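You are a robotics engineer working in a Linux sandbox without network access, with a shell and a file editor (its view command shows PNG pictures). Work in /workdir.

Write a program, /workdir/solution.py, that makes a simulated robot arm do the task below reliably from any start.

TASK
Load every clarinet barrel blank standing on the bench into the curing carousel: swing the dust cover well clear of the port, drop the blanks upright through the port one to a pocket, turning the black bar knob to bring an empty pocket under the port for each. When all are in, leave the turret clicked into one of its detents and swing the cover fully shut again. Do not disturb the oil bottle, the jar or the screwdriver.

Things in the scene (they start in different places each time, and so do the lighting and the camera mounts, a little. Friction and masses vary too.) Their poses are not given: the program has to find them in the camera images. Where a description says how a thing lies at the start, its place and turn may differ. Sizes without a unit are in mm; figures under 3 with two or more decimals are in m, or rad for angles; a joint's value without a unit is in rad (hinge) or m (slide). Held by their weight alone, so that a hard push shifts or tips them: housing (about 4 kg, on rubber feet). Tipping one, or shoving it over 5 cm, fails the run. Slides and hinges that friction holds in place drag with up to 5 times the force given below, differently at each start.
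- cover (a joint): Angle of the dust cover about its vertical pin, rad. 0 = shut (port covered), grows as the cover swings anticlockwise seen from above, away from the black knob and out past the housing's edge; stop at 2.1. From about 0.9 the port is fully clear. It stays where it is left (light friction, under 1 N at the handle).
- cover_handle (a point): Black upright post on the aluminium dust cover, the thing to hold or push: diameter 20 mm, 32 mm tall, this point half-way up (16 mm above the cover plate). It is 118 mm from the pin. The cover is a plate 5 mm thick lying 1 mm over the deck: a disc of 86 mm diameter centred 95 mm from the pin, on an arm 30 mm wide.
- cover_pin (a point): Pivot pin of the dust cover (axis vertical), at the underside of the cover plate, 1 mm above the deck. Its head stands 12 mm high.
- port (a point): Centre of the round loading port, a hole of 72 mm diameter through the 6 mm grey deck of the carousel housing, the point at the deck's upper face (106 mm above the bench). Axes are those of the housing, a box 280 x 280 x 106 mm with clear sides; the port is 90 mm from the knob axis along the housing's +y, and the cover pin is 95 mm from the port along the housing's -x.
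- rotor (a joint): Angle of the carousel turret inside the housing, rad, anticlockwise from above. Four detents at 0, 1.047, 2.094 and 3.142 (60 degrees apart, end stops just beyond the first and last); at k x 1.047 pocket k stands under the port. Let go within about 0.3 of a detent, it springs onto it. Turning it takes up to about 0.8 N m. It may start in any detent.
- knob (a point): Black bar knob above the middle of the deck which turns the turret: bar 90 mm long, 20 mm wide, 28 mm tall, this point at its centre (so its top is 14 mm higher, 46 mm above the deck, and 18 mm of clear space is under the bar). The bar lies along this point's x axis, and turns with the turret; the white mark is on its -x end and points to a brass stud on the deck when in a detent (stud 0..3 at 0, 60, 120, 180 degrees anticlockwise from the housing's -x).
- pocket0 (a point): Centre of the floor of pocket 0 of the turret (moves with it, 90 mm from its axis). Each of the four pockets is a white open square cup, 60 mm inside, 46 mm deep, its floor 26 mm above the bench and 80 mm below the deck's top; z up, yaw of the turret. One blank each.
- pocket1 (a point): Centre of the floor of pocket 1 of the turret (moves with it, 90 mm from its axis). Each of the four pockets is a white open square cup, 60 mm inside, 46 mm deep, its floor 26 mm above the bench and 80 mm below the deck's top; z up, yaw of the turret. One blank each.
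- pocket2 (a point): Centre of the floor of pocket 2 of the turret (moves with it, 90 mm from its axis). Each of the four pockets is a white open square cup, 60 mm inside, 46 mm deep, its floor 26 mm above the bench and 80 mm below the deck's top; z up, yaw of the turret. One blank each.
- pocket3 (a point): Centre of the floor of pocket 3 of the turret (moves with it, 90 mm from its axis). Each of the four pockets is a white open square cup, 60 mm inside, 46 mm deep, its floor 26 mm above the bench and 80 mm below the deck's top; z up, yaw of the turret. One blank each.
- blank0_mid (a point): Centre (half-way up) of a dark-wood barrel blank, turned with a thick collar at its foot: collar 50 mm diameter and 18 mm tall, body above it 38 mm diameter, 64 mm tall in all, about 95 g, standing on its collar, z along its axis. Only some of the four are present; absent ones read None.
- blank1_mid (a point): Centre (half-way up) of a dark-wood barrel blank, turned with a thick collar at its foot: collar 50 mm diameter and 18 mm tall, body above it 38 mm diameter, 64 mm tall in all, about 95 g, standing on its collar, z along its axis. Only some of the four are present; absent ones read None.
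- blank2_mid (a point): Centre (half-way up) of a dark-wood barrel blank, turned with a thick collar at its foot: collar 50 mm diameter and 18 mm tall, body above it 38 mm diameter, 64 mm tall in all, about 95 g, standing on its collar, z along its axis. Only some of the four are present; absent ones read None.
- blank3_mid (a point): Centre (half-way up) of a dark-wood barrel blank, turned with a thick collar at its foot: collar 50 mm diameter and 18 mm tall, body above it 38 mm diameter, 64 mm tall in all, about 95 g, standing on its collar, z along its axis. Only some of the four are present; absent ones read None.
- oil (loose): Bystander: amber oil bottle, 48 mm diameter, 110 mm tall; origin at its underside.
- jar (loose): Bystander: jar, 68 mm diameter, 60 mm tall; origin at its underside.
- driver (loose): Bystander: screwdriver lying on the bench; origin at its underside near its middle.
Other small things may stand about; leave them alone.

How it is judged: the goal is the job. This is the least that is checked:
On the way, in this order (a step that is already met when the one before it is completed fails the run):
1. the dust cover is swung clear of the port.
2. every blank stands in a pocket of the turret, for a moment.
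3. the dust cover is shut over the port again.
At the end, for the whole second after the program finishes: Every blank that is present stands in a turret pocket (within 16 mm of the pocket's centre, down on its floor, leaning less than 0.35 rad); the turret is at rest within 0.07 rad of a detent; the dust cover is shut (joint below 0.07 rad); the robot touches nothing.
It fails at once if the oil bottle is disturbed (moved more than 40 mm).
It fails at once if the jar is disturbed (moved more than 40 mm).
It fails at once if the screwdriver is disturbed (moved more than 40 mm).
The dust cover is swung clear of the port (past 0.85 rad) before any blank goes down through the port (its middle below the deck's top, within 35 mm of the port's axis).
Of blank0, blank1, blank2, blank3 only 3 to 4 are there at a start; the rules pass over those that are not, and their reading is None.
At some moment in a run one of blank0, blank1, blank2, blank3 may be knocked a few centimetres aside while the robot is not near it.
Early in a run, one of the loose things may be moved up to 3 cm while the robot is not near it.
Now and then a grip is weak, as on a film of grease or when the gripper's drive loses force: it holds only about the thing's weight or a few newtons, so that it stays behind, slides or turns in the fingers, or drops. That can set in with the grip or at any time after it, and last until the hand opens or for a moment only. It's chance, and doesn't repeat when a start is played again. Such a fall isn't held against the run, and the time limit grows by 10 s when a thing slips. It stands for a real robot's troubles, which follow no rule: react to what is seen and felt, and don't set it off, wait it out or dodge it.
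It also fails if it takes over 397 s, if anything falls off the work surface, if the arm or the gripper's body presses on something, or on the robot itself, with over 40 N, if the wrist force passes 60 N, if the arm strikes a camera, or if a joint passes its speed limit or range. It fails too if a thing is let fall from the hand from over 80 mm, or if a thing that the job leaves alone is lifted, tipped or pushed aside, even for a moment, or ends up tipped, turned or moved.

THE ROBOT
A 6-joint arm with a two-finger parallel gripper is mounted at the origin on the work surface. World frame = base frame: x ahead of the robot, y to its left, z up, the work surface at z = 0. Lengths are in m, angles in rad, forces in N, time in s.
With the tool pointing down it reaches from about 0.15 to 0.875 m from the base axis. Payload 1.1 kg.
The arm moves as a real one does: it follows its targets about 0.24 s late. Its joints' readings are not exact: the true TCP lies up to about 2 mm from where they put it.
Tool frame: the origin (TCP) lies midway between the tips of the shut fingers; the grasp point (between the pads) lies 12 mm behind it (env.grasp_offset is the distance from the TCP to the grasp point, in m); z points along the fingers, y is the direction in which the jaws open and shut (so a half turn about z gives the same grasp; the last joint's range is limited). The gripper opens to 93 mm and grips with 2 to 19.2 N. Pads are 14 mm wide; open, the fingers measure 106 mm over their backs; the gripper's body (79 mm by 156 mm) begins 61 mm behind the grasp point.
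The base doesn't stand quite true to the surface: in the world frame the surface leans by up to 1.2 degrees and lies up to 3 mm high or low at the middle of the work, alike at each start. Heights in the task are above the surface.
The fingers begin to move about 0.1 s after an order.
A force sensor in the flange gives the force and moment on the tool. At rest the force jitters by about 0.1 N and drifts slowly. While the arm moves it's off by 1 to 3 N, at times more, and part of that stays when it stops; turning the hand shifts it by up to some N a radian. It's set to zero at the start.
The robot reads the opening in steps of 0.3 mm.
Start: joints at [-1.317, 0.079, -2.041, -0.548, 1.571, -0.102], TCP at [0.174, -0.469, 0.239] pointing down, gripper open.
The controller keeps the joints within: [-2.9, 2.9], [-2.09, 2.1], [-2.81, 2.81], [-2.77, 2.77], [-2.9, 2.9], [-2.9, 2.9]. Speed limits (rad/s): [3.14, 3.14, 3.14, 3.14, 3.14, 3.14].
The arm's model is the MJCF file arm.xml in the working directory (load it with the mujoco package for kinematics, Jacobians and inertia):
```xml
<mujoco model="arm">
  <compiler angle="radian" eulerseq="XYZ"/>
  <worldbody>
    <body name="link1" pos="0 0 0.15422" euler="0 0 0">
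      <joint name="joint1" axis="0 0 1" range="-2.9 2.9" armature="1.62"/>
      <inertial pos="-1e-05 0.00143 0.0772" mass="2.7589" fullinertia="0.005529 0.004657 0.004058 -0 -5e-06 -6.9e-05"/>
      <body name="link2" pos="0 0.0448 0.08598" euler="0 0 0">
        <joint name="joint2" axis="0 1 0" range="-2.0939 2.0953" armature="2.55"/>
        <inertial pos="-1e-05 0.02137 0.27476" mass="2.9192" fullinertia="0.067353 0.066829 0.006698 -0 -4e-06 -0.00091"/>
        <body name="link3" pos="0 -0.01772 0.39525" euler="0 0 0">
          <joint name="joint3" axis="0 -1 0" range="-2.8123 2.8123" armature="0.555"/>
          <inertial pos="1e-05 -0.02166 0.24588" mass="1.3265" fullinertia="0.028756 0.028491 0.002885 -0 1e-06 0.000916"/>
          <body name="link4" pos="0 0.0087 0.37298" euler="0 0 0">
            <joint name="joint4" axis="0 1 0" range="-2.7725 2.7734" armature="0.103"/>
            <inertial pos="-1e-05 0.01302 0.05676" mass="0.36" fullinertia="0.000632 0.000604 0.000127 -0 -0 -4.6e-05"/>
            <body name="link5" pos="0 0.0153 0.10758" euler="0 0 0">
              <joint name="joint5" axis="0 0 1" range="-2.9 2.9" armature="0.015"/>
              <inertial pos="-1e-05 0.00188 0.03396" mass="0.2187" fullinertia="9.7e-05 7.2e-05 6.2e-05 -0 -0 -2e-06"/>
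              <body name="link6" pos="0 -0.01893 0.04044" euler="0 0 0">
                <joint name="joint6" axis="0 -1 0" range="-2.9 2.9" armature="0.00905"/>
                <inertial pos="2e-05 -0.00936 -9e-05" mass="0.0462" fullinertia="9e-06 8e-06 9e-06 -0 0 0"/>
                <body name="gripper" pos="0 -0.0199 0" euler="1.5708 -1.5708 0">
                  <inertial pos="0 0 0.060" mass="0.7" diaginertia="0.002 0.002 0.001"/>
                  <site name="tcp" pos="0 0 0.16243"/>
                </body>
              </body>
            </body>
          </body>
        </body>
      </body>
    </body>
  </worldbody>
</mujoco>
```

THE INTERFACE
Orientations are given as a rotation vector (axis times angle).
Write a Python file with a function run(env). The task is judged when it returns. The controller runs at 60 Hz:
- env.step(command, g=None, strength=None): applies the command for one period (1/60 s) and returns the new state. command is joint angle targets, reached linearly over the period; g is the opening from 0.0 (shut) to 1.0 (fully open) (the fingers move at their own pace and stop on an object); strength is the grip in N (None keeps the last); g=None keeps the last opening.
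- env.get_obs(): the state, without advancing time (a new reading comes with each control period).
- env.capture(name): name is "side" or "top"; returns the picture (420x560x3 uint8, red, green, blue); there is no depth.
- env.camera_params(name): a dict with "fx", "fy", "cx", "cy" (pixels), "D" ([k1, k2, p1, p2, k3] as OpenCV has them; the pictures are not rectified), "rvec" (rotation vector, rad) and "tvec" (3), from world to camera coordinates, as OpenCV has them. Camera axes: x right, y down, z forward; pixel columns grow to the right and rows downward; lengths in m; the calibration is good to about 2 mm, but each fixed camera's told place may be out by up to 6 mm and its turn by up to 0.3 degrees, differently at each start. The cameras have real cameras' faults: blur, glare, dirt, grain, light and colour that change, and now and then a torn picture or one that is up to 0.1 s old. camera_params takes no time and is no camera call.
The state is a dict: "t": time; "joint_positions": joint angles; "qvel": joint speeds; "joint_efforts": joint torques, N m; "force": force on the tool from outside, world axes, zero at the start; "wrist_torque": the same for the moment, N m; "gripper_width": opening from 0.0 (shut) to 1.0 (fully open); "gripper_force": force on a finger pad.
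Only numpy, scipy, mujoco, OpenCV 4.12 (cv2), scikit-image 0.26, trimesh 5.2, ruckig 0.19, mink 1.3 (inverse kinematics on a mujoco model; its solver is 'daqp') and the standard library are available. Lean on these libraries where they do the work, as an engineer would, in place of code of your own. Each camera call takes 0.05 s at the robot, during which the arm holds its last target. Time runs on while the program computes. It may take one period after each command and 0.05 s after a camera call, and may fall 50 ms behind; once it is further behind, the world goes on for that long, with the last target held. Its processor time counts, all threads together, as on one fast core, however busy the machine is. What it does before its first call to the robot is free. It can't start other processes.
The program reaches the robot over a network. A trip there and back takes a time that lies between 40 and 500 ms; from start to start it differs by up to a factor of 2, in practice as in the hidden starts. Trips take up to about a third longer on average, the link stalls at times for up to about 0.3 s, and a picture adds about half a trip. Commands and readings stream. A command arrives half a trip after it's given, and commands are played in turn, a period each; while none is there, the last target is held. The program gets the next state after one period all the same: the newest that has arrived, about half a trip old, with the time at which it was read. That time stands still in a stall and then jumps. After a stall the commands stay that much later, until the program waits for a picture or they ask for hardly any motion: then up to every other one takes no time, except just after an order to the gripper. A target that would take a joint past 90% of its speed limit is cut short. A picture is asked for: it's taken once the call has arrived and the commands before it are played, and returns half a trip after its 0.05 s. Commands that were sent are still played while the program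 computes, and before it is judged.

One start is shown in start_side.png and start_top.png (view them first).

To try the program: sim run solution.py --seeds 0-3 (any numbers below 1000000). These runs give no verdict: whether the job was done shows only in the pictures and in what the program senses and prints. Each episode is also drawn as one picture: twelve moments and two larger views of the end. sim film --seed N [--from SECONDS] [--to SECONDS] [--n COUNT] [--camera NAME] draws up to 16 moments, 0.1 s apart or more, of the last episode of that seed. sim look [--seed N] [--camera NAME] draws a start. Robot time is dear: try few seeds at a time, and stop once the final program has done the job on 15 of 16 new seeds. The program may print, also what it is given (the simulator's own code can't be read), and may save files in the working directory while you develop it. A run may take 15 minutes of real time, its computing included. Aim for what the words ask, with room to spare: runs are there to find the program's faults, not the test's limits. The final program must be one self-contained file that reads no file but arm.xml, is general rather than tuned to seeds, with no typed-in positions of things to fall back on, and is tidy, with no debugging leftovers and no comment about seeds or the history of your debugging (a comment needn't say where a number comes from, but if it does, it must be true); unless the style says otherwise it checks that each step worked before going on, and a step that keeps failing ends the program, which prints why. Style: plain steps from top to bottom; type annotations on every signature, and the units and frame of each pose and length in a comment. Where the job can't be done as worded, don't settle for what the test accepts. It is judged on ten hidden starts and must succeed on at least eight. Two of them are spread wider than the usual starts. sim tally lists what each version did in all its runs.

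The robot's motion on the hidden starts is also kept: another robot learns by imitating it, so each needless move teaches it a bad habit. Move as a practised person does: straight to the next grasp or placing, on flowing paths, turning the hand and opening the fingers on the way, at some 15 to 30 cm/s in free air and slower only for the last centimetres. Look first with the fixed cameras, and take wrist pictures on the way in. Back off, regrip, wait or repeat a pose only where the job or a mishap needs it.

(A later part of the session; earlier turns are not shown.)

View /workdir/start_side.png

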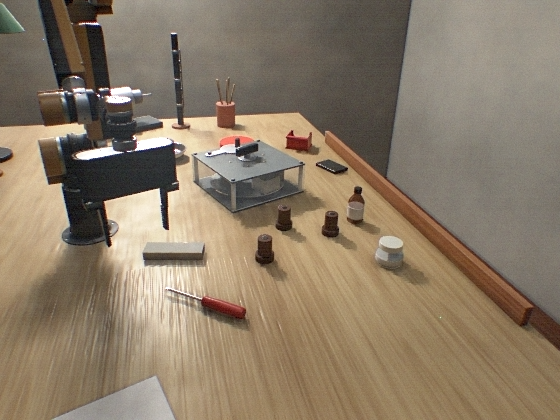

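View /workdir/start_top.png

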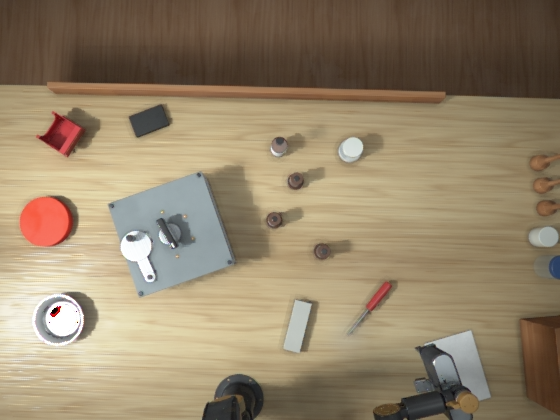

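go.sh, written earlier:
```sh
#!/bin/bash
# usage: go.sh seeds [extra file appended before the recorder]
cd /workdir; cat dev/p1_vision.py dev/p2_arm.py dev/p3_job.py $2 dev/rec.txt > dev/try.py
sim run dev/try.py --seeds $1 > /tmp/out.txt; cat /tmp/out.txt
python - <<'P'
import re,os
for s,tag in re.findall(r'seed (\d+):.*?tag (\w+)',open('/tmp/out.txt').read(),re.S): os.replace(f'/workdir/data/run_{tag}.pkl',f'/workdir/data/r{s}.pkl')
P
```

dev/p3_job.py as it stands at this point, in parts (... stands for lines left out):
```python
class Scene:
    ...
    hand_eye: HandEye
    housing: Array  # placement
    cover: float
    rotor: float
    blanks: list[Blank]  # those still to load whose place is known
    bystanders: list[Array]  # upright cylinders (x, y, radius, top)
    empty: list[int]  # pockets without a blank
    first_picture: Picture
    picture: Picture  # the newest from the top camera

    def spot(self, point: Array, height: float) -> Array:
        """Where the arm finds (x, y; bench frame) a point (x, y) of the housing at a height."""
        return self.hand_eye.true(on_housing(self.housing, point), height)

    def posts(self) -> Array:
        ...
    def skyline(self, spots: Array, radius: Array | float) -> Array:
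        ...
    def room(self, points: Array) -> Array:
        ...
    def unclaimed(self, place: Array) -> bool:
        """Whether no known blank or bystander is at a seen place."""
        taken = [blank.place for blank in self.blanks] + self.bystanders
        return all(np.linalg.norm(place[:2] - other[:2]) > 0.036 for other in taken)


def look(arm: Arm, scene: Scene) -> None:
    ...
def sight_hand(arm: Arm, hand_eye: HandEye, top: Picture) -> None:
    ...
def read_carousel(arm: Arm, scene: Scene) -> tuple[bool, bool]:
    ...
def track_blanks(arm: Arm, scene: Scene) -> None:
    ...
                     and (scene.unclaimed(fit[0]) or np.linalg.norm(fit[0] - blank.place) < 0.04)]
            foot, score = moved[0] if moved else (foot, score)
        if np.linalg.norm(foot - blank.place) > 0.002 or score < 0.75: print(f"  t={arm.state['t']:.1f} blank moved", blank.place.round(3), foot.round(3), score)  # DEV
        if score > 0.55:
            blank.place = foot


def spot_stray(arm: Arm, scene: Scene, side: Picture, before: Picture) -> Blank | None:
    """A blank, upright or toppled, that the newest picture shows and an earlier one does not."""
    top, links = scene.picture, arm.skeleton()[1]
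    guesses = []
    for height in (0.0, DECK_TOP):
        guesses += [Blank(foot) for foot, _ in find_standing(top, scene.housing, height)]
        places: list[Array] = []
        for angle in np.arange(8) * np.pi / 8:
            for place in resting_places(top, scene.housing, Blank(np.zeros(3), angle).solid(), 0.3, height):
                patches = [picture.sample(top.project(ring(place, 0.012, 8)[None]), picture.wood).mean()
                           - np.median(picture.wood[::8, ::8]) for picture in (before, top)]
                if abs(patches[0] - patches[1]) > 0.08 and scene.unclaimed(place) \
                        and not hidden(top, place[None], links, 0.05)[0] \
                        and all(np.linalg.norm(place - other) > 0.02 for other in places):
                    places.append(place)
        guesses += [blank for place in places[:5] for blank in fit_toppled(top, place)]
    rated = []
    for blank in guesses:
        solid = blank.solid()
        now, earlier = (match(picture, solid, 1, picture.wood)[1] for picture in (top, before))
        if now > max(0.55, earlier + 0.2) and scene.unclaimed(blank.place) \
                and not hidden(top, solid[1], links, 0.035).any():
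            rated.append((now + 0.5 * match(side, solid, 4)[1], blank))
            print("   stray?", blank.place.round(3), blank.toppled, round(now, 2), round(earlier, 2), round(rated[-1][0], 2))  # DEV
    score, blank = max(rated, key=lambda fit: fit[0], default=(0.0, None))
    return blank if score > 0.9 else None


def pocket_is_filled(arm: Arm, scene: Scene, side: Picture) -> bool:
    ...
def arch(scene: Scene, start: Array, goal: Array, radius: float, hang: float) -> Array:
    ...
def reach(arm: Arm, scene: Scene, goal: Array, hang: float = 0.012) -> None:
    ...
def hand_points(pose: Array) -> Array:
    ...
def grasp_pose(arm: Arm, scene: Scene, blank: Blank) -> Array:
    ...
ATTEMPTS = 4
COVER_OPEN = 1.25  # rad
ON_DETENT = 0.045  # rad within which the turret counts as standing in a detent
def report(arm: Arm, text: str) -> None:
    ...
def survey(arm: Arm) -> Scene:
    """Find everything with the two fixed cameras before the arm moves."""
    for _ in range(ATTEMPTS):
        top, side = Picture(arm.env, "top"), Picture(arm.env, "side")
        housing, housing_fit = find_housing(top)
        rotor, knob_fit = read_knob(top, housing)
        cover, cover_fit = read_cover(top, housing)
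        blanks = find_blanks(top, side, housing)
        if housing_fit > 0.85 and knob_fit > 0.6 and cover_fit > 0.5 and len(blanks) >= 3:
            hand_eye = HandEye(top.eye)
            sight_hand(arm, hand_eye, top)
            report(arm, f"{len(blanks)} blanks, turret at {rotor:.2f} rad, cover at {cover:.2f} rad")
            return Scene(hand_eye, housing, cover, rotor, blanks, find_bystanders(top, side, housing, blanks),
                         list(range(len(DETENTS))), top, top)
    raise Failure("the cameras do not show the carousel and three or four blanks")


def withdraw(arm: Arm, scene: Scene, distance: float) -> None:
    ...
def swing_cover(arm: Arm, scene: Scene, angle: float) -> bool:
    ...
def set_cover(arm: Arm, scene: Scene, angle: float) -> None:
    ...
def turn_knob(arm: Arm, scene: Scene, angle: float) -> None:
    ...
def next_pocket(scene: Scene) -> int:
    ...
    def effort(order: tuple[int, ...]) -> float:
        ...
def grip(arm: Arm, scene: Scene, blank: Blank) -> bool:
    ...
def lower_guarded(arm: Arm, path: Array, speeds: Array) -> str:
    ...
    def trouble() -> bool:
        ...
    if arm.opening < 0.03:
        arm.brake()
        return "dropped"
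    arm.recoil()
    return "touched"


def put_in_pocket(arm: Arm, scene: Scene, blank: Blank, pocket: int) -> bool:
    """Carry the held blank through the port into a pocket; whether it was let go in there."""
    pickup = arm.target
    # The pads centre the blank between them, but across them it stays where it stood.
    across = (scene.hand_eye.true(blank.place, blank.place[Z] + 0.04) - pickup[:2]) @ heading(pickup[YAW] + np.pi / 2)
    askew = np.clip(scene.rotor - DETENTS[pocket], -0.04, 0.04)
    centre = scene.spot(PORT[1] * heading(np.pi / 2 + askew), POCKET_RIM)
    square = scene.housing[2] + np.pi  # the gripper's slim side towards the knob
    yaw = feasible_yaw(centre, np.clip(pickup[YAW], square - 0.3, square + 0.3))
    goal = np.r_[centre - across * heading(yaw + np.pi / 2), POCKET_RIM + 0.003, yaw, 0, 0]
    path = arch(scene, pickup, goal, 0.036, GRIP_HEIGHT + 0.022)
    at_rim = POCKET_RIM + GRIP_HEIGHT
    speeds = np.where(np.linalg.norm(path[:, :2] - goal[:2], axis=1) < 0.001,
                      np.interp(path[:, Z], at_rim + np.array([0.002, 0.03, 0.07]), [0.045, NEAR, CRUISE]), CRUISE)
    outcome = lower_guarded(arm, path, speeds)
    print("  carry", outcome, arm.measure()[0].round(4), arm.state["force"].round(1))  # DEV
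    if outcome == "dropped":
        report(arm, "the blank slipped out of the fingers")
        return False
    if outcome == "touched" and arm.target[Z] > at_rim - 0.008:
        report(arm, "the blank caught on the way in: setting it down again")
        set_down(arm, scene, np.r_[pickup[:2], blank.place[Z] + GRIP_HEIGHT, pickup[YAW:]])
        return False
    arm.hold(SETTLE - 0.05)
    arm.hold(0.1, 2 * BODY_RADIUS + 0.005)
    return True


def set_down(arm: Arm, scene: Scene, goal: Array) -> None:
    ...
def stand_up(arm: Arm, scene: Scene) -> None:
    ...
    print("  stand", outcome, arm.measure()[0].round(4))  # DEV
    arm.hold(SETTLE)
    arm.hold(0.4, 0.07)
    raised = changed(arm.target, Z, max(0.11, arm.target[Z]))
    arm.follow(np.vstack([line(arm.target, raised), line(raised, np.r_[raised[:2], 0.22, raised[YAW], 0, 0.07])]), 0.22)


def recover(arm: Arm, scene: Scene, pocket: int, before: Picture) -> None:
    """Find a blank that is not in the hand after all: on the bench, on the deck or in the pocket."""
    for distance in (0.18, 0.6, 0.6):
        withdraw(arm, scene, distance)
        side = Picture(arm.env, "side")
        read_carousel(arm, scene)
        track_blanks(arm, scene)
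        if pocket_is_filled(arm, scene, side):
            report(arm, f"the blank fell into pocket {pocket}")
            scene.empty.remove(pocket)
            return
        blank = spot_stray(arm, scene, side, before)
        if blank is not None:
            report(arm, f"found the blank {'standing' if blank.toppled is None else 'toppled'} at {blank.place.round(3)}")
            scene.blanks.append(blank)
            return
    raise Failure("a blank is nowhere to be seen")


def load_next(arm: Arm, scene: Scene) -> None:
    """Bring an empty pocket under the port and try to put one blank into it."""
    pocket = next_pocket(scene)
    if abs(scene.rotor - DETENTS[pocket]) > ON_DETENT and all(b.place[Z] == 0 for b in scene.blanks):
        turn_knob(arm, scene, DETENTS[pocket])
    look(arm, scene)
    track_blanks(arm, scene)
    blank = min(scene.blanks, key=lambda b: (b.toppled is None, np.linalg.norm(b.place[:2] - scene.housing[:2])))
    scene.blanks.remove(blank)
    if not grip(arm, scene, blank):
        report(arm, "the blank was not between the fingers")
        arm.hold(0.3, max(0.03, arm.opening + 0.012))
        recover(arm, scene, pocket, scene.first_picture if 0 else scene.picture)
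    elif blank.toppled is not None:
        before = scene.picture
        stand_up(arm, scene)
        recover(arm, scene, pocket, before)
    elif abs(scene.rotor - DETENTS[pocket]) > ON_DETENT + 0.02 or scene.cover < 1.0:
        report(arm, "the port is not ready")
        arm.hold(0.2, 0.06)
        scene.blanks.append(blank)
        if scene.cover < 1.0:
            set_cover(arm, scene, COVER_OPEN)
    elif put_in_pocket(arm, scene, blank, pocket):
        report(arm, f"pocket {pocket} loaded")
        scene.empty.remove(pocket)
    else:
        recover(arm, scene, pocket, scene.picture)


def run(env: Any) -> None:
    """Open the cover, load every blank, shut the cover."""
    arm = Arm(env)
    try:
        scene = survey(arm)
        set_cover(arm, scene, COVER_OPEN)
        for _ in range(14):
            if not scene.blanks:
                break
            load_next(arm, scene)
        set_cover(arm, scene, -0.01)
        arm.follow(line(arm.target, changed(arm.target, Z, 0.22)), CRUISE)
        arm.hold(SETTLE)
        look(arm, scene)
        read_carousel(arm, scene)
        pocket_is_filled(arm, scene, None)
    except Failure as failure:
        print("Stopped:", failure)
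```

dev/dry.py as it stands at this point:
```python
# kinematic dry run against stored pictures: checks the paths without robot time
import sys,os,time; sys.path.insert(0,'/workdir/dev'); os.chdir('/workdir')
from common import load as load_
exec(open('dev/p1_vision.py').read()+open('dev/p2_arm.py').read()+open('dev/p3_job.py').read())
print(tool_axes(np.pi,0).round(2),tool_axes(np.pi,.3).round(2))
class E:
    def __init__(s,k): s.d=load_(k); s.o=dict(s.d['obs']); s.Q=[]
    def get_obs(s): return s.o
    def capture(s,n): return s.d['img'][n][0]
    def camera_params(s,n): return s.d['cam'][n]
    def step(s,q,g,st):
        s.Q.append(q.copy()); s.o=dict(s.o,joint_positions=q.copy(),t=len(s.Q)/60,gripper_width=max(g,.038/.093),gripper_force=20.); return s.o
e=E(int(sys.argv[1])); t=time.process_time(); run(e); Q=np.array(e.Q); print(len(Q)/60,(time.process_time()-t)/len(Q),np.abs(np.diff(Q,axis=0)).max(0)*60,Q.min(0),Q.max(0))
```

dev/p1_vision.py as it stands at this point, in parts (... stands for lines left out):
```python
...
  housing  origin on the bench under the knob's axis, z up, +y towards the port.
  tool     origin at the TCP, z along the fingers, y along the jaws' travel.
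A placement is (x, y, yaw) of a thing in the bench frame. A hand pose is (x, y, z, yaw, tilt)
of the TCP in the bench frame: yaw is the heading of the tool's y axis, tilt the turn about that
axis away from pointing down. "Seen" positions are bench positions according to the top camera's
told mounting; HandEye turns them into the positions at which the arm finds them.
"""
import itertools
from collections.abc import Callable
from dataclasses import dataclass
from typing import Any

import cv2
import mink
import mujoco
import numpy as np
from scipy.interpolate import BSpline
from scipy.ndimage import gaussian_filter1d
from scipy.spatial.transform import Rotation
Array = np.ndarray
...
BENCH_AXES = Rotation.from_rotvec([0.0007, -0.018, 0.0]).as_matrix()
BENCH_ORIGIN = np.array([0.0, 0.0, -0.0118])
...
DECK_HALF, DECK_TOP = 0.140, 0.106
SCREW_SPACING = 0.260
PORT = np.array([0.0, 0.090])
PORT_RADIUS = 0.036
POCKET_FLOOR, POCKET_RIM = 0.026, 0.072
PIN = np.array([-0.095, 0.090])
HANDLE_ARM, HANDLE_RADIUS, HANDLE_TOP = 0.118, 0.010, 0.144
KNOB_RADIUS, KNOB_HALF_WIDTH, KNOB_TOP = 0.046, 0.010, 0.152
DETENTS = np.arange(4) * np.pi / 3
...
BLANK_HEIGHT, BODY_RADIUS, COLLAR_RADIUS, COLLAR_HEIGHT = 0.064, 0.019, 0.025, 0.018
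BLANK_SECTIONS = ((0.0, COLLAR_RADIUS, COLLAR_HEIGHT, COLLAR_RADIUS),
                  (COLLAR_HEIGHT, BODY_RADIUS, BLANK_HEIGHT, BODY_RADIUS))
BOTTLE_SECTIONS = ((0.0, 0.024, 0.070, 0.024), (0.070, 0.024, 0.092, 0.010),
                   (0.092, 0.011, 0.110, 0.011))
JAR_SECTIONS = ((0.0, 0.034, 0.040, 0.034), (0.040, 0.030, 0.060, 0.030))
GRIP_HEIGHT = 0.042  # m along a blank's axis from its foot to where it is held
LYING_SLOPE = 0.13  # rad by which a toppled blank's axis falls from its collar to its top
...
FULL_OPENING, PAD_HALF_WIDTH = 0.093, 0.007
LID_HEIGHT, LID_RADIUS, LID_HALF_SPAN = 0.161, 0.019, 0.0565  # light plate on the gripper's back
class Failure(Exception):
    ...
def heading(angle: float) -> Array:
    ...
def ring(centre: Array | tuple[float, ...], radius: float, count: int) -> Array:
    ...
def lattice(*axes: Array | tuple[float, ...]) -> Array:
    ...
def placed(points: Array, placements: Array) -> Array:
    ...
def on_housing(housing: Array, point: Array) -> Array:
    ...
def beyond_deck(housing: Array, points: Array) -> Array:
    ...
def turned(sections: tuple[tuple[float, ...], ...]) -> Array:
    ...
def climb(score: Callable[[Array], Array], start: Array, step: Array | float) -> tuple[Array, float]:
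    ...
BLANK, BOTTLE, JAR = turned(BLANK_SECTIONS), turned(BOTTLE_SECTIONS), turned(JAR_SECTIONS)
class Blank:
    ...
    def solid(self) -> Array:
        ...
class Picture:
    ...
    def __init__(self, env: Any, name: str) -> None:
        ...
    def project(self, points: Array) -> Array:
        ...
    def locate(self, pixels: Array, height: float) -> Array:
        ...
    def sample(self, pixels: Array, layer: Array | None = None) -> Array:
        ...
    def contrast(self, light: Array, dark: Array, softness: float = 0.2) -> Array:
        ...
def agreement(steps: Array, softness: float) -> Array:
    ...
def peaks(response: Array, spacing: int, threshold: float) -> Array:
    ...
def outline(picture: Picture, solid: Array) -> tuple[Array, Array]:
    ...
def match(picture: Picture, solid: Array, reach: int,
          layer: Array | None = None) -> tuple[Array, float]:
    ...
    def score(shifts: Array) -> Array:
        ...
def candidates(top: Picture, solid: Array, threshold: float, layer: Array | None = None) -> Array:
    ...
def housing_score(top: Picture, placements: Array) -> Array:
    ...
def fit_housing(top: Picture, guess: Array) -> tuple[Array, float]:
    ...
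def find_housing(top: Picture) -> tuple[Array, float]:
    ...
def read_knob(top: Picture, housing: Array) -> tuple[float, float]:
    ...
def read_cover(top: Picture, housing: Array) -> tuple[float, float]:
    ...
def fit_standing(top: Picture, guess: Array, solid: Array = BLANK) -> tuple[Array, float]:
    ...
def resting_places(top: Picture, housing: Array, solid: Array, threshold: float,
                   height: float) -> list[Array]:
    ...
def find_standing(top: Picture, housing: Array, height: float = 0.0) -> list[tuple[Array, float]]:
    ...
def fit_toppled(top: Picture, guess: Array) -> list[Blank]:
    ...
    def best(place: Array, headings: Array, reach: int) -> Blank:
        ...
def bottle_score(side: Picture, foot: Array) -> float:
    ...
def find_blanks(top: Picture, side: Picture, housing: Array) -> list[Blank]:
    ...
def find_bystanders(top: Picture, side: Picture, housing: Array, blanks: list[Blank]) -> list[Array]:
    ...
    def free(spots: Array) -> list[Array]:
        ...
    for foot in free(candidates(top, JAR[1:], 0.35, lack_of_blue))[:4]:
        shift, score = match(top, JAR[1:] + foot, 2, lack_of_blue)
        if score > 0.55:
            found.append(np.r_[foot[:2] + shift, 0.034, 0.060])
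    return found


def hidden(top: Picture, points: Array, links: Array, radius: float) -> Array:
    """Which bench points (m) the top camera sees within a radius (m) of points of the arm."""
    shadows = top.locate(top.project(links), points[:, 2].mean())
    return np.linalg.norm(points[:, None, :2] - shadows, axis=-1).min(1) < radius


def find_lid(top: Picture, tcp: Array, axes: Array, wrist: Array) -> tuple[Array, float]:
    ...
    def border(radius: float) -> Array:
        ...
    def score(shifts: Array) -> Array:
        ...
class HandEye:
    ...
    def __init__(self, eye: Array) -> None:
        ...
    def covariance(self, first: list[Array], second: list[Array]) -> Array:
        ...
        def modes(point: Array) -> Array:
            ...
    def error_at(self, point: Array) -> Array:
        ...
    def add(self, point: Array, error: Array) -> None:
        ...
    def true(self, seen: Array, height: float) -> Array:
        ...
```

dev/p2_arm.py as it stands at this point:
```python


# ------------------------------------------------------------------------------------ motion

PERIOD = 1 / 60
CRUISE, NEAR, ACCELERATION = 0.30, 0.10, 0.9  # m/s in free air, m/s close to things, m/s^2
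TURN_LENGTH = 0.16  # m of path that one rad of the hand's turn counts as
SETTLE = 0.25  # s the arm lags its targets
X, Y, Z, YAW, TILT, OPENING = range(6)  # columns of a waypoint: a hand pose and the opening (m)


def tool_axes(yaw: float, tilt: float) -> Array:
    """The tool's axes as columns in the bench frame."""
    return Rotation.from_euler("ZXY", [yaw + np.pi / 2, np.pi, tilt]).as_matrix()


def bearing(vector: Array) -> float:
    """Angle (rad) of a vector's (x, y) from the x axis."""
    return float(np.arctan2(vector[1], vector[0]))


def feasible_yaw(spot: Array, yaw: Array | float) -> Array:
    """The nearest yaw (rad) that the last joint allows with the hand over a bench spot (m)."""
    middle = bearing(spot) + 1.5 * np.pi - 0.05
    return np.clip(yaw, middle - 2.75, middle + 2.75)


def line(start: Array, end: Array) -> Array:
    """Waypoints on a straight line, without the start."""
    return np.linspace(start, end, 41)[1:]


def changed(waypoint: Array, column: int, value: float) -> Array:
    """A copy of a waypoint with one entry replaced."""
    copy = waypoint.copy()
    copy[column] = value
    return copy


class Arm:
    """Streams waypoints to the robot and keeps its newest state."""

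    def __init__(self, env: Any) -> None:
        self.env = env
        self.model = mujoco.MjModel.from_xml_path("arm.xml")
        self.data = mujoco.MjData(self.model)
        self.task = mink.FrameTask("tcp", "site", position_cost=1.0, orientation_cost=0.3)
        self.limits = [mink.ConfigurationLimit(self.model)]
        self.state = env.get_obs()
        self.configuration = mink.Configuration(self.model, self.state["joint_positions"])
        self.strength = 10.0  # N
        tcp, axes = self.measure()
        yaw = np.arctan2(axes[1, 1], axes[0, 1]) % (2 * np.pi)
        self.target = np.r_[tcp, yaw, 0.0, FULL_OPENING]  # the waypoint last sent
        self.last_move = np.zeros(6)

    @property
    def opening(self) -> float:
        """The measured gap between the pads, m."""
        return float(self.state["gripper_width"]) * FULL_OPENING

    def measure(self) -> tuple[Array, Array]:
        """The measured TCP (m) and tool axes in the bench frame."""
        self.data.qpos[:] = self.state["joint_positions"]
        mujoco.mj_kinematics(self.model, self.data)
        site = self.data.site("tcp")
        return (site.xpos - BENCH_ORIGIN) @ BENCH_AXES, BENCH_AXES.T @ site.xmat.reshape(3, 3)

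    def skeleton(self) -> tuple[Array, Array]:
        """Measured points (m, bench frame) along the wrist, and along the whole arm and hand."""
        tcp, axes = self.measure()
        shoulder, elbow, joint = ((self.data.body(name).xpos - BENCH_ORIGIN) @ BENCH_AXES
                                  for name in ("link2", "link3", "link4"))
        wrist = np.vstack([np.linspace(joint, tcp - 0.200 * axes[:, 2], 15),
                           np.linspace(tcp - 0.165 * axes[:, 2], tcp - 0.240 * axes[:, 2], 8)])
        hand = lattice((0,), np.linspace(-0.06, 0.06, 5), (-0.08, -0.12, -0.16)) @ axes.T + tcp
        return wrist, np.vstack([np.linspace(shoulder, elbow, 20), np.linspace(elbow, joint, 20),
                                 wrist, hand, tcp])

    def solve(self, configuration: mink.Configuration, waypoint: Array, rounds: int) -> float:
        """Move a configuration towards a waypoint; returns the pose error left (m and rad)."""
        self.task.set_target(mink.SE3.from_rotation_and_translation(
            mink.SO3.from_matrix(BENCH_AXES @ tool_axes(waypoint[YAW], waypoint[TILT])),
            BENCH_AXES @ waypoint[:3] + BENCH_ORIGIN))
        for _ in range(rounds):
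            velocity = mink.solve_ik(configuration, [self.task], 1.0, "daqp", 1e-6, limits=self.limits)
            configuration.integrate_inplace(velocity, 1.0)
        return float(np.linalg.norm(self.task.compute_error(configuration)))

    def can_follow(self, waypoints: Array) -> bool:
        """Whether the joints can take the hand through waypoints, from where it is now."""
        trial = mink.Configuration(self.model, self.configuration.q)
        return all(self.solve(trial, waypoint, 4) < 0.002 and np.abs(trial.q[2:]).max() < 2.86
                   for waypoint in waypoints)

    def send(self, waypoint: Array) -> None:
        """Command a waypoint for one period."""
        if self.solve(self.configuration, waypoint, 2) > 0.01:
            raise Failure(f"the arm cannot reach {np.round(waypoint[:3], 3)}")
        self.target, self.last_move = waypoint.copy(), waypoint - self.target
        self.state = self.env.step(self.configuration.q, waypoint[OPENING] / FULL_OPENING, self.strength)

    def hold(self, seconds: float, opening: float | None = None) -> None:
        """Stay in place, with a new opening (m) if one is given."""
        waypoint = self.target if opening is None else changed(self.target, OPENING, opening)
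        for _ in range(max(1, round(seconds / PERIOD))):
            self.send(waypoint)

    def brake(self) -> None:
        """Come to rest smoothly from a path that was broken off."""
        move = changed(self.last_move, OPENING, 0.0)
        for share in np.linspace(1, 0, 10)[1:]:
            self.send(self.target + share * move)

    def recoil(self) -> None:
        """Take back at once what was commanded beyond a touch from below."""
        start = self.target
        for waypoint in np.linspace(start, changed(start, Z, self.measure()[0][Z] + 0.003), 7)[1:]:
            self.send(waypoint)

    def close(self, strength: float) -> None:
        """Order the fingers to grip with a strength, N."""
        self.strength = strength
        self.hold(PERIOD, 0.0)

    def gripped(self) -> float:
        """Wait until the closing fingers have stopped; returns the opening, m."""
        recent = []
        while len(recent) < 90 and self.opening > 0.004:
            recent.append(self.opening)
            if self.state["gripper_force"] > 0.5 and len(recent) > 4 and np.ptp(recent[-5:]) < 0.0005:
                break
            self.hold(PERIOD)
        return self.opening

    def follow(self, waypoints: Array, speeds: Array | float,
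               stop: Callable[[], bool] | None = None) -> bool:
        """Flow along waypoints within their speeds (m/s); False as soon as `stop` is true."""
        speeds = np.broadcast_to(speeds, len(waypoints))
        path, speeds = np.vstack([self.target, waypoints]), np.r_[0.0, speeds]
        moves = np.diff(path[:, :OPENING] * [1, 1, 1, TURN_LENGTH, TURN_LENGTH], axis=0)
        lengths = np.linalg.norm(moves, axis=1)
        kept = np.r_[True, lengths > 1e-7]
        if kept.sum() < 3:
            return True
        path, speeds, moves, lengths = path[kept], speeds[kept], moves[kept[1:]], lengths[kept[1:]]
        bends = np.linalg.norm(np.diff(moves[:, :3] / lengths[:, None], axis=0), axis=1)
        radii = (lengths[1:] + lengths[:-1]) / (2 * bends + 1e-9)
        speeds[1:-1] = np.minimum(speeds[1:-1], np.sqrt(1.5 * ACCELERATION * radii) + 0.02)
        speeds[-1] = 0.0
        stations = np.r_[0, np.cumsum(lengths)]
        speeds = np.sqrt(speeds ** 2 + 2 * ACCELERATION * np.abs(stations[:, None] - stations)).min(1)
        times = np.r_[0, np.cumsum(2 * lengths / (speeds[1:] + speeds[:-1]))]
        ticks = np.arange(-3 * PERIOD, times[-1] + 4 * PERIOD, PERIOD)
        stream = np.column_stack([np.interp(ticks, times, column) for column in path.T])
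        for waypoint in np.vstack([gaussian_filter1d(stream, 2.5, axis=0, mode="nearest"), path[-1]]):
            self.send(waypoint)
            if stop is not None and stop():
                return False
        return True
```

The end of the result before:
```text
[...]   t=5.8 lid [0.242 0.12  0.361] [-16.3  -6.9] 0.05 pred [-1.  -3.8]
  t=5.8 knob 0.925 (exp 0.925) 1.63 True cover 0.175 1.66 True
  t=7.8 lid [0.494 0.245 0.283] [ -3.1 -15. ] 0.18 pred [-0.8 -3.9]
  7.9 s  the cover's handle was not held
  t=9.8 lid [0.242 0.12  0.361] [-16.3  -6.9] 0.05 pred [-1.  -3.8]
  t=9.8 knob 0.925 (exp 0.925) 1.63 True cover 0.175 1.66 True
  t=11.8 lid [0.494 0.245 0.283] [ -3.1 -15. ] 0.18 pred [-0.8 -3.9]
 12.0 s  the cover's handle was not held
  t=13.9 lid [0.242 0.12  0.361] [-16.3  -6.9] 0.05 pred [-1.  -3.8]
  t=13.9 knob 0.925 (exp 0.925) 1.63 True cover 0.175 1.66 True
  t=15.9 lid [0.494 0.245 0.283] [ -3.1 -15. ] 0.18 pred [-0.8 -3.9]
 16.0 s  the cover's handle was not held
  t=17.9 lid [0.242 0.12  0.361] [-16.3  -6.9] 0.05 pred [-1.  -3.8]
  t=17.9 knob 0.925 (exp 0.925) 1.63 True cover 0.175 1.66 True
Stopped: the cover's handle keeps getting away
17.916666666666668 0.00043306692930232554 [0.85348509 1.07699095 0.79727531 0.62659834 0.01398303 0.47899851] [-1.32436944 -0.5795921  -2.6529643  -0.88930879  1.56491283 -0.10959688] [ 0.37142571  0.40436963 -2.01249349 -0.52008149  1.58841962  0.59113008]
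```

```bash
cd /workdir/dev; python - <<'E'
s=open('p3_job.py').read()
s=s.replace("    first_picture: Picture\n","    backdrop: Picture  # the first from the top camera, with the blanks painted out\n")
s=s.replace('''def spot_stray(arm: Arm, scene: Scene, side: Picture, before: Picture) -> Blank | None:
    """A blank, upright or toppled, that the newest picture shows and an earlier one does not."""
    top, links = scene.picture, arm.skeleton()[1]''','''def spot_stray(arm: Arm, scene: Scene, side: Picture) -> Blank | None:
    """A blank, upright or toppled, that the newest picture shows and the scene does not know."""
    top, before, links = scene.picture, scene.backdrop, arm.skeleton()[1]''')
s=s.replace('''        """Whether no known blank or bystander is at a seen place."""
        taken = [blank.place for blank in self.blanks] + self.bystanders''','''        """Whether no known blank, no bystander and not the knob is at a seen place."""
        taken = [blank.place for blank in self.blanks] + self.bystanders + [self.housing]''')
s=s.replace("pocket: int, before: Picture)","pocket: int)").replace("spot_stray(arm, scene, side, before)","spot_stray(arm, scene, side)")
s=s.replace(", pocket, scene.first_picture if 0 else scene.picture)",", pocket)").replace("        before = scene.picture\n","").replace("pocket, before)","pocket)").replace("pocket, scene.picture)","pocket)")
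s=s.replace(" and all(b.place[Z] == 0 for b in scene.blanks)","")
s=s.replace("list(range(len(DETENTS))), top, top)","list(range(len(DETENTS))), painted_out(top, blanks), top)")
s=s.replace("        pocket_is_filled(arm, scene, None)\n","")
open('p3_job.py','w').write(s)
s=open('p1_vision.py').read()
s=s.replace("import itertools\n","import copy\nimport itertools\n")
s=s.replace('''def hidden(''','''def painted_out(top: Picture, blanks: list[Blank]) -> Picture:
    """A copy of a top picture whose wood layer shows bare bench in place of the blanks."""
    bare = copy.copy(top)
    bare.wood = top.wood.copy()
    for blank in blanks:
        border = top.project(ring(blank.place + [0, 0, BLANK_HEIGHT / 2], 0.04, 24))
        cv2.fillConvexPoly(bare.wood, border.astype(np.int32), float(np.median(top.sample(border[None], top.wood))))
    return bare


def hidden(''')
open('p1_vision.py','w').write(s)
s=open('p2_arm.py').read()
s=s.replace('''    copy = waypoint.copy()
    copy[column] = value
    return copy''','''    result = waypoint.copy()
    result[column] = value
    return result''')
open('p2_arm.py','w').write(s)
E
sed -i 's|gripper_width=max(g,.038/.093)|gripper_width=max(g,(.038 if st>9 else .02)/.093)|' dry.py; sed -i 's|^e=E|read_carousel=lambda a,s:(True,True)\ne=E|' dry.py; python dry.py 3 | grep -v lid | tail -18; ./go.sh 3-6
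```

```text
 [-0.96  0.   -0.3 ]
 [ 0.3   0.   -0.96]]
  0.0 s  4 blanks, turret at 0.93 rad, cover at 0.17 rad
  lever 0.118 0.02
  grasp [ 0.511 -0.145  0.042  3.2    0.     0.076] room 0.066
  carry done [0.4726 0.2243 0.075 ] [0. 0. 0.]
 15.4 s  pocket 0 loaded
  grasp [ 0.513 -0.229  0.042  3.2    0.     0.076] room 0.078
  carry done [0.4726 0.2243 0.075 ] [0. 0. 0.]
 25.6 s  pocket 1 loaded
  grasp [ 0.59  -0.326  0.042  3.2    0.     0.076] room 0.061
  carry done [0.4726 0.2243 0.075 ] [0. 0. 0.]
 36.7 s  pocket 2 loaded
  grasp [ 0.554 -0.416  0.042  3.2    0.     0.076] room 0.133
  carry done [0.4726 0.2243 0.075 ] [0. 0. 0.]
 48.8 s  pocket 3 loaded
  lever 0.118 0.02
54.05 0.00028571146315140304 [0.85348509 0.72446206 0.59681726 0.88006691 0.01398303 1.96159431] [-1.32436944 -0.31159634 -2.44873922 -1.13259525  1.56133482 -0.9458904 ] [ 0.59166187  0.81026747 -1.57925056 -0.55541248  1.58841962  2.38780366]
seed 3: ran (74.0 s, 2.04 s of it while the program computed)
  peaks (forces smoothed over 0.04 s; joint_speed as a share of its limit): {'wrist_N': 18.02, 'joint_speed': 0.62}
  printed:
      0.7 s  4 blanks, turret at 0.93 rad, cover at 0.17 rad
      t=4.9 lid [0.494 0.245 0.284] [ 2.3 -2.9] 0.67 pred [-0.8 -3.9]
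      lever 0.1208 0.0196
      grasp [ 0.509 -0.146  0.042  3.2    0.     0.076] room 0.066
      t=13.4 knob -0.040 (exp 0.000) 1.49 True cover 1.230 1.53 True
      carry done [0.4738 0.2235 0.0975] [-0.4 -0.5 -1.1]
     17.6 s  pocket 0 loaded
      grasp [ 0.512 -0.228  0.042  3.2    0.     0.076] room 0.078
      t=24.4 knob 1.035 (exp 1.047) 1.65 True cover 1.230 1.53 True
      carry done [0.4711 0.2236 0.0898] [ 0.5  0.4 -0.6]
     28.8 s  pocket 1 loaded
      grasp [ 0.588 -0.325  0.042  3.2    0.     0.076] room 0.062
      t=36.0 knob 2.095 (exp 2.094) 1.56 True cover 1.230 1.53 True
     36.2 s  the blank was not between the fingers
      t=38.6 knob 2.095 (exp 2.095) 1.57 True cover 1.230 1.53 True
       pocket? [-0.0009  0.0086  0.    ] 0.42
       stray? [ 0.565 -0.26   0.   ] None 0.92 0.04 1.4
       stray? [ 0.124 -0.233  0.   ] 5.505053606381854 0.58 0.0 0.59
       stray? [ 0.109 -0.227  0.   ] 8.886646259971648 0.59 0.01 0.65
       stray? [ 0.564 -0.284  0.   ] 4.726921905584122 0.73 0.02 1.06
       stray? [ 0.099 -0.22   0.   ] 2.8725268031909272 0.6 0.05 0.62
       stray? [ 0.047 -0.196  0.   ] 2.8725268031909272 0.61 0.03 0.6
       stray? [ 0.057 -0.2    0.   ] 6.014119456780721 0.56 0.01 0.57
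       stray? [ 0.087 -0.214  0.   ] 2.8725268031909272 0.62 0.02 0.64
     38.6 s  found the blank standing at [ 0.565 -0.26   0.   ]
      grasp [ 0.565 -0.254  0.042  3.2    0.     0.076] room 0.087
      t=42.1 knob 2.095 (exp 2.095) 1.55 True cover 1.230 1.53 True
      carry done [0.4701 0.2237 0.0899] [ 0.2 -0.3 -0.8]
     46.6 s  pocket 2 loaded
      grasp [ 0.553 -0.415  0.042  3.2    0.     0.076] room 0.134
      t=54.6 knob 3.160 (exp 3.142) 1.57 True cover 1.230 1.51 True
      carry dropped [ 0.5521 -0.4118  0.097 ] [ 0.5 -0.4 -0.5]
     55.6 s  the blank slipped out of the fingers
      t=57.3 knob 3.165 (exp 3.160) 1.56 True cover 1.230 1.52 True
       pocket? [0.0005 0.0006 0.    ] 0.16
       stray? [ 0.553 -0.421  0.   ] None 0.91 0.11 1.4
       stray? [ 0.071 -0.227  0.   ] 5.934119456780721 0.59 0.01 0.6
       stray? [ 0.053 -0.215  0.   ] 9.155712110370514 0.61 0.03 0.6
       stray? [ 0.135 -0.268  0.   ] 2.363460952792061 0.59 0.04 0.61
       stray? [ 0.561 -0.444  0.   ] 5.075987755982988 0.62 0.05 0.88
       stray? [ 0.551 -0.445  0.   ] 4.697856055185257 0.74 0.37 1.09
       stray? [ 0.549 -0.417  0.   ] 7.91944870877505 0.59 0.11 0.9
       stray? [ 0.071 -0.227  0.   ] 5.934119456780721 0.59 0.01 0.6
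       stray? [ 0.053 -0.215  0.   ] 9.155712110370514 0.6 0.03 0.63
       stray? [0.468 0.083 0.106] -0.07999999999999999 0.56 0.2 0.77
       stray? [0.468 0.083 0.106] -0.07999999999999999 0.56 0.2 0.77
     57.3 s  found the blank standing at [ 0.553 -0.421  0.   ]
      grasp [ 0.552 -0.415  0.042  3.2    0.     0.076] room 0.134
      t=61.2 knob 3.160 (exp 3.165) 1.56 True cover 1.230 1.50 True
      carry done [0.4687 0.2236 0.0952] [ 0.4 -0.3 -1.2]
     66.1 s  pocket 3 loaded
      lever 0.118 0.0196
      t=72.5 knob 3.170 (exp 3.160) 1.53 True cover 0.040 1.27 False
    tag c093fd9a
seed 4: ran (113.46 s, 1.2 s of it while the program computed)
  peaks (forces smoothed over 0.04 s; joint_speed as a share of its limit): {'wrist_N': 22.97, 'joint_speed': 0.62}
  printed:
      0.7 s  4 blanks, turret at 2.99 rad, cover at 0.08 rad
      t=5.2 lid [0.612 0.203 0.284] [-2.1 -2.8] 0.75 pred [-4.5  1.8]
      lever 0.1197 0.0196
      t=10.4 blank moved [ 0.564 -0.115  0.   ] [ 0.554 -0.099  0.   ] 1.294536679983139
      grasp [ 0.559 -0.098  0.042  3.3    0.     0.076] room 0.047
      t=13.8 knob 3.160 (exp 3.142) 1.60 True cover 1.230 1.57 True
      carry done [0.5873 0.195  0.0928] [ 0.2  0.2 -0.5]
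     17.7 s  pocket 3 loaded
      grasp [ 0.683 -0.218  0.042  3.2    0.     0.076] room 0.024
      t=24.4 knob 2.105 (exp 2.094) 1.56 True cover 1.230 1.59 True
      carry done [0.588  0.195  0.0942] [-0.   0.2 -0.6]
     28.7 s  pocket 2 loaded
      grasp [ 0.606 -0.258  0.042  3.6    0.     0.076] room 0.022
      t=36.7 knob 1.025 (exp 1.047) 1.69 True cover 1.230 1.58 True
      carry done [0.5909 0.1952 0.0985] [-0.  -0.1 -1. ]
     41.1 s  pocket 1 loaded
      grasp [ 0.546 -0.43   0.042  3.3    0.     0.076] room 0.069
      t=48.9 knob -0.040 (exp 0.000) 1.64 True cover 1.230 1.59 True
      carry touched [0.596  0.1961 0.1133] [-4.6 -1.1 16.6]
     53.0 s  the blank caught on the way in: setting it down again
      t=59.4 knob -0.160 (exp -0.040) 1.59 True cover 1.230 1.62 True
       pocket? [-0.0067  0.0007  0.    ] 0.41
       stray? [ 0.544 -0.432  0.   ] None 0.89 0.16 1.38
       stray? [ 0.039 -0.251  0.   ] 2.792526803190927 0.55 0.02 0.59
       stray? [ 0.004 -0.233  0.   ] 5.6941194567807205 0.62 0.01 0.69
       stray? [0.585 0.182 0.106] None 0.62 0.32 0.83
     59.4 s  found the blank standing at [ 0.544 -0.432  0.   ]
      grasp [ 0.551 -0.431  0.042  3.2    0.     0.076] room 0.069
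      t=67.9 knob -0.070 (exp 0.000) 1.60 True cover 1.225 1.59 True
     68.1 s  the port is not ready
      grasp [ 0.551 -0.431  0.042  3.2    0.     0.076] room 0.068
      t=76.2 knob -0.070 (exp 0.000) 1.61 True cover 1.225 1.60 True
     76.4 s  the port is not ready
      grasp [ 0.552 -0.431  0.042  3.2    0.     0.076] room 0.068
      t=84.4 knob -0.070 (exp 0.000) 1.60 True cover 1.225 1.60 True
     84.6 s  the port is not ready
      grasp [ 0.552 -0.431  0.042  3.2    0.     0.076] room 0.068
      t=92.4 knob -0.070 (exp 0.000) 1.60 True cover 1.225 1.61 True
     92.6 s  the port is not ready
      grasp [ 0.553 -0.431  0.042  3.2    0.     0.076] room 0.067
      t=100.6 knob -0.055 (exp 0.000) 1.64 True cover 1.230 1.58 True
      carry done [0.5929 0.1955 0.0913] [ 0.2  0.9 -1.1]
    105.5 s  pocket 0 loaded
      lever 0.1182 0.0196
      t=111.8 knob -0.055 (exp -0.055) 1.64 True cover 0.005 1.45 False
    tag 1e5d6762
seed 5: ran (52.89 s, 0.29 s of it while the program computed)
  peaks (forces smoothed over 0.04 s; joint_speed as a share of its limit): {'wrist_N': 9.36, 'joint_speed': 0.62}
  printed:
      1.0 s  3 blanks, turret at 2.32 rad, cover at 0.08 rad
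      t=5.5 lid [0.527 0.271 0.284] [ 2.2 -1.5] 0.75 pred [-2.2  1.9]
      lever 0.1217 0.0196
      grasp [ 0.532 -0.251  0.042  3.3    0.     0.076] room 0.038
      t=14.6 knob 2.145 (exp 2.094) 1.51 True cover 1.210 1.45 True
      carry done [0.4981 0.2626 0.0969] [ 0.5 -0.1 -0.4]
     19.1 s  pocket 2 loaded
      grasp [ 0.426 -0.268  0.042  3.3    0.     0.076] room 0.074
      t=27.4 knob 1.050 (exp 1.047) 1.64 True cover 1.215 1.46 True
      carry done [0.5014 0.263  0.0927] [ 0.7 -0.3 -0.8]
     32.0 s  pocket 1 loaded
      grasp [ 0.416 -0.377  0.042  3.3    0.     0.076] room 0.225
      t=40.2 knob -0.005 (exp 0.000) 1.49 True cover 1.215 1.44 True
      carry done [0.5021 0.2629 0.0936] [ 0.7 -0.3 -0.5]
     45.1 s  pocket 0 loaded
      lever 0.118 0.0196
      t=51.3 knob -0.020 (exp -0.005) 1.52 True cover -0.000 1.57 False
    tag d79e9488
seed 6: ran (51.73 s, 0.38 s of it while the program computed)
  peaks (forces smoothed over 0.04 s; joint_speed as a share of its limit): {'wrist_N': 26.41, 'joint_speed': 0.62}
  printed:
      0.9 s  3 blanks, turret at 1.93 rad, cover at 0.12 rad
      lever 0.1183 0.0196
      grasp [ 0.501 -0.117  0.042  3.1    0.     0.076] room 0.046
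      t=14.0 knob 2.100 (exp 2.094) 1.69 True cover 1.240 1.62 True
      carry done [0.5823 0.165  0.1027] [ 0.9 -0.6 -0.6]
     17.9 s  pocket 2 loaded
      t=22.9 blank moved [ 0.543 -0.463  0.   ] [ 0.556 -0.401  0.   ] 1.2653809785842896
      grasp [ 0.428 -0.33   0.042  3.1    0.     0.076] room 0.079
      t=26.5 knob 1.025 (exp 1.047) 1.60 True cover 1.240 1.64 True
      carry done [0.5847 0.1648 0.0957] [ 1.   0.  -1.3]
     31.0 s  pocket 1 loaded
      grasp [ 0.557 -0.396  0.042  3.1    0.     0.076] room 0.116
      t=39.0 knob -0.005 (exp 0.000) 1.58 True cover 1.245 1.62 True
      carry done [0.5833 0.1652 0.0962] [ 1.4 -0.7 -0.6]
     43.6 s  pocket 0 loaded
      lever 0.1181 0.0196
      t=50.2 knob -0.005 (exp -0.005) 1.66 True cover 0.020 1.71 False
    tag dd2758b5
seed 3 drawn, picture: /workdir/pics/film_87_3.png
seed 4 drawn, picture: /workdir/pics/film_87_4.png
seed 5 drawn, picture: /workdir/pics/film_87_5.png
seed 6 drawn, picture: /workdir/pics/film_87_6.png
4 run
```

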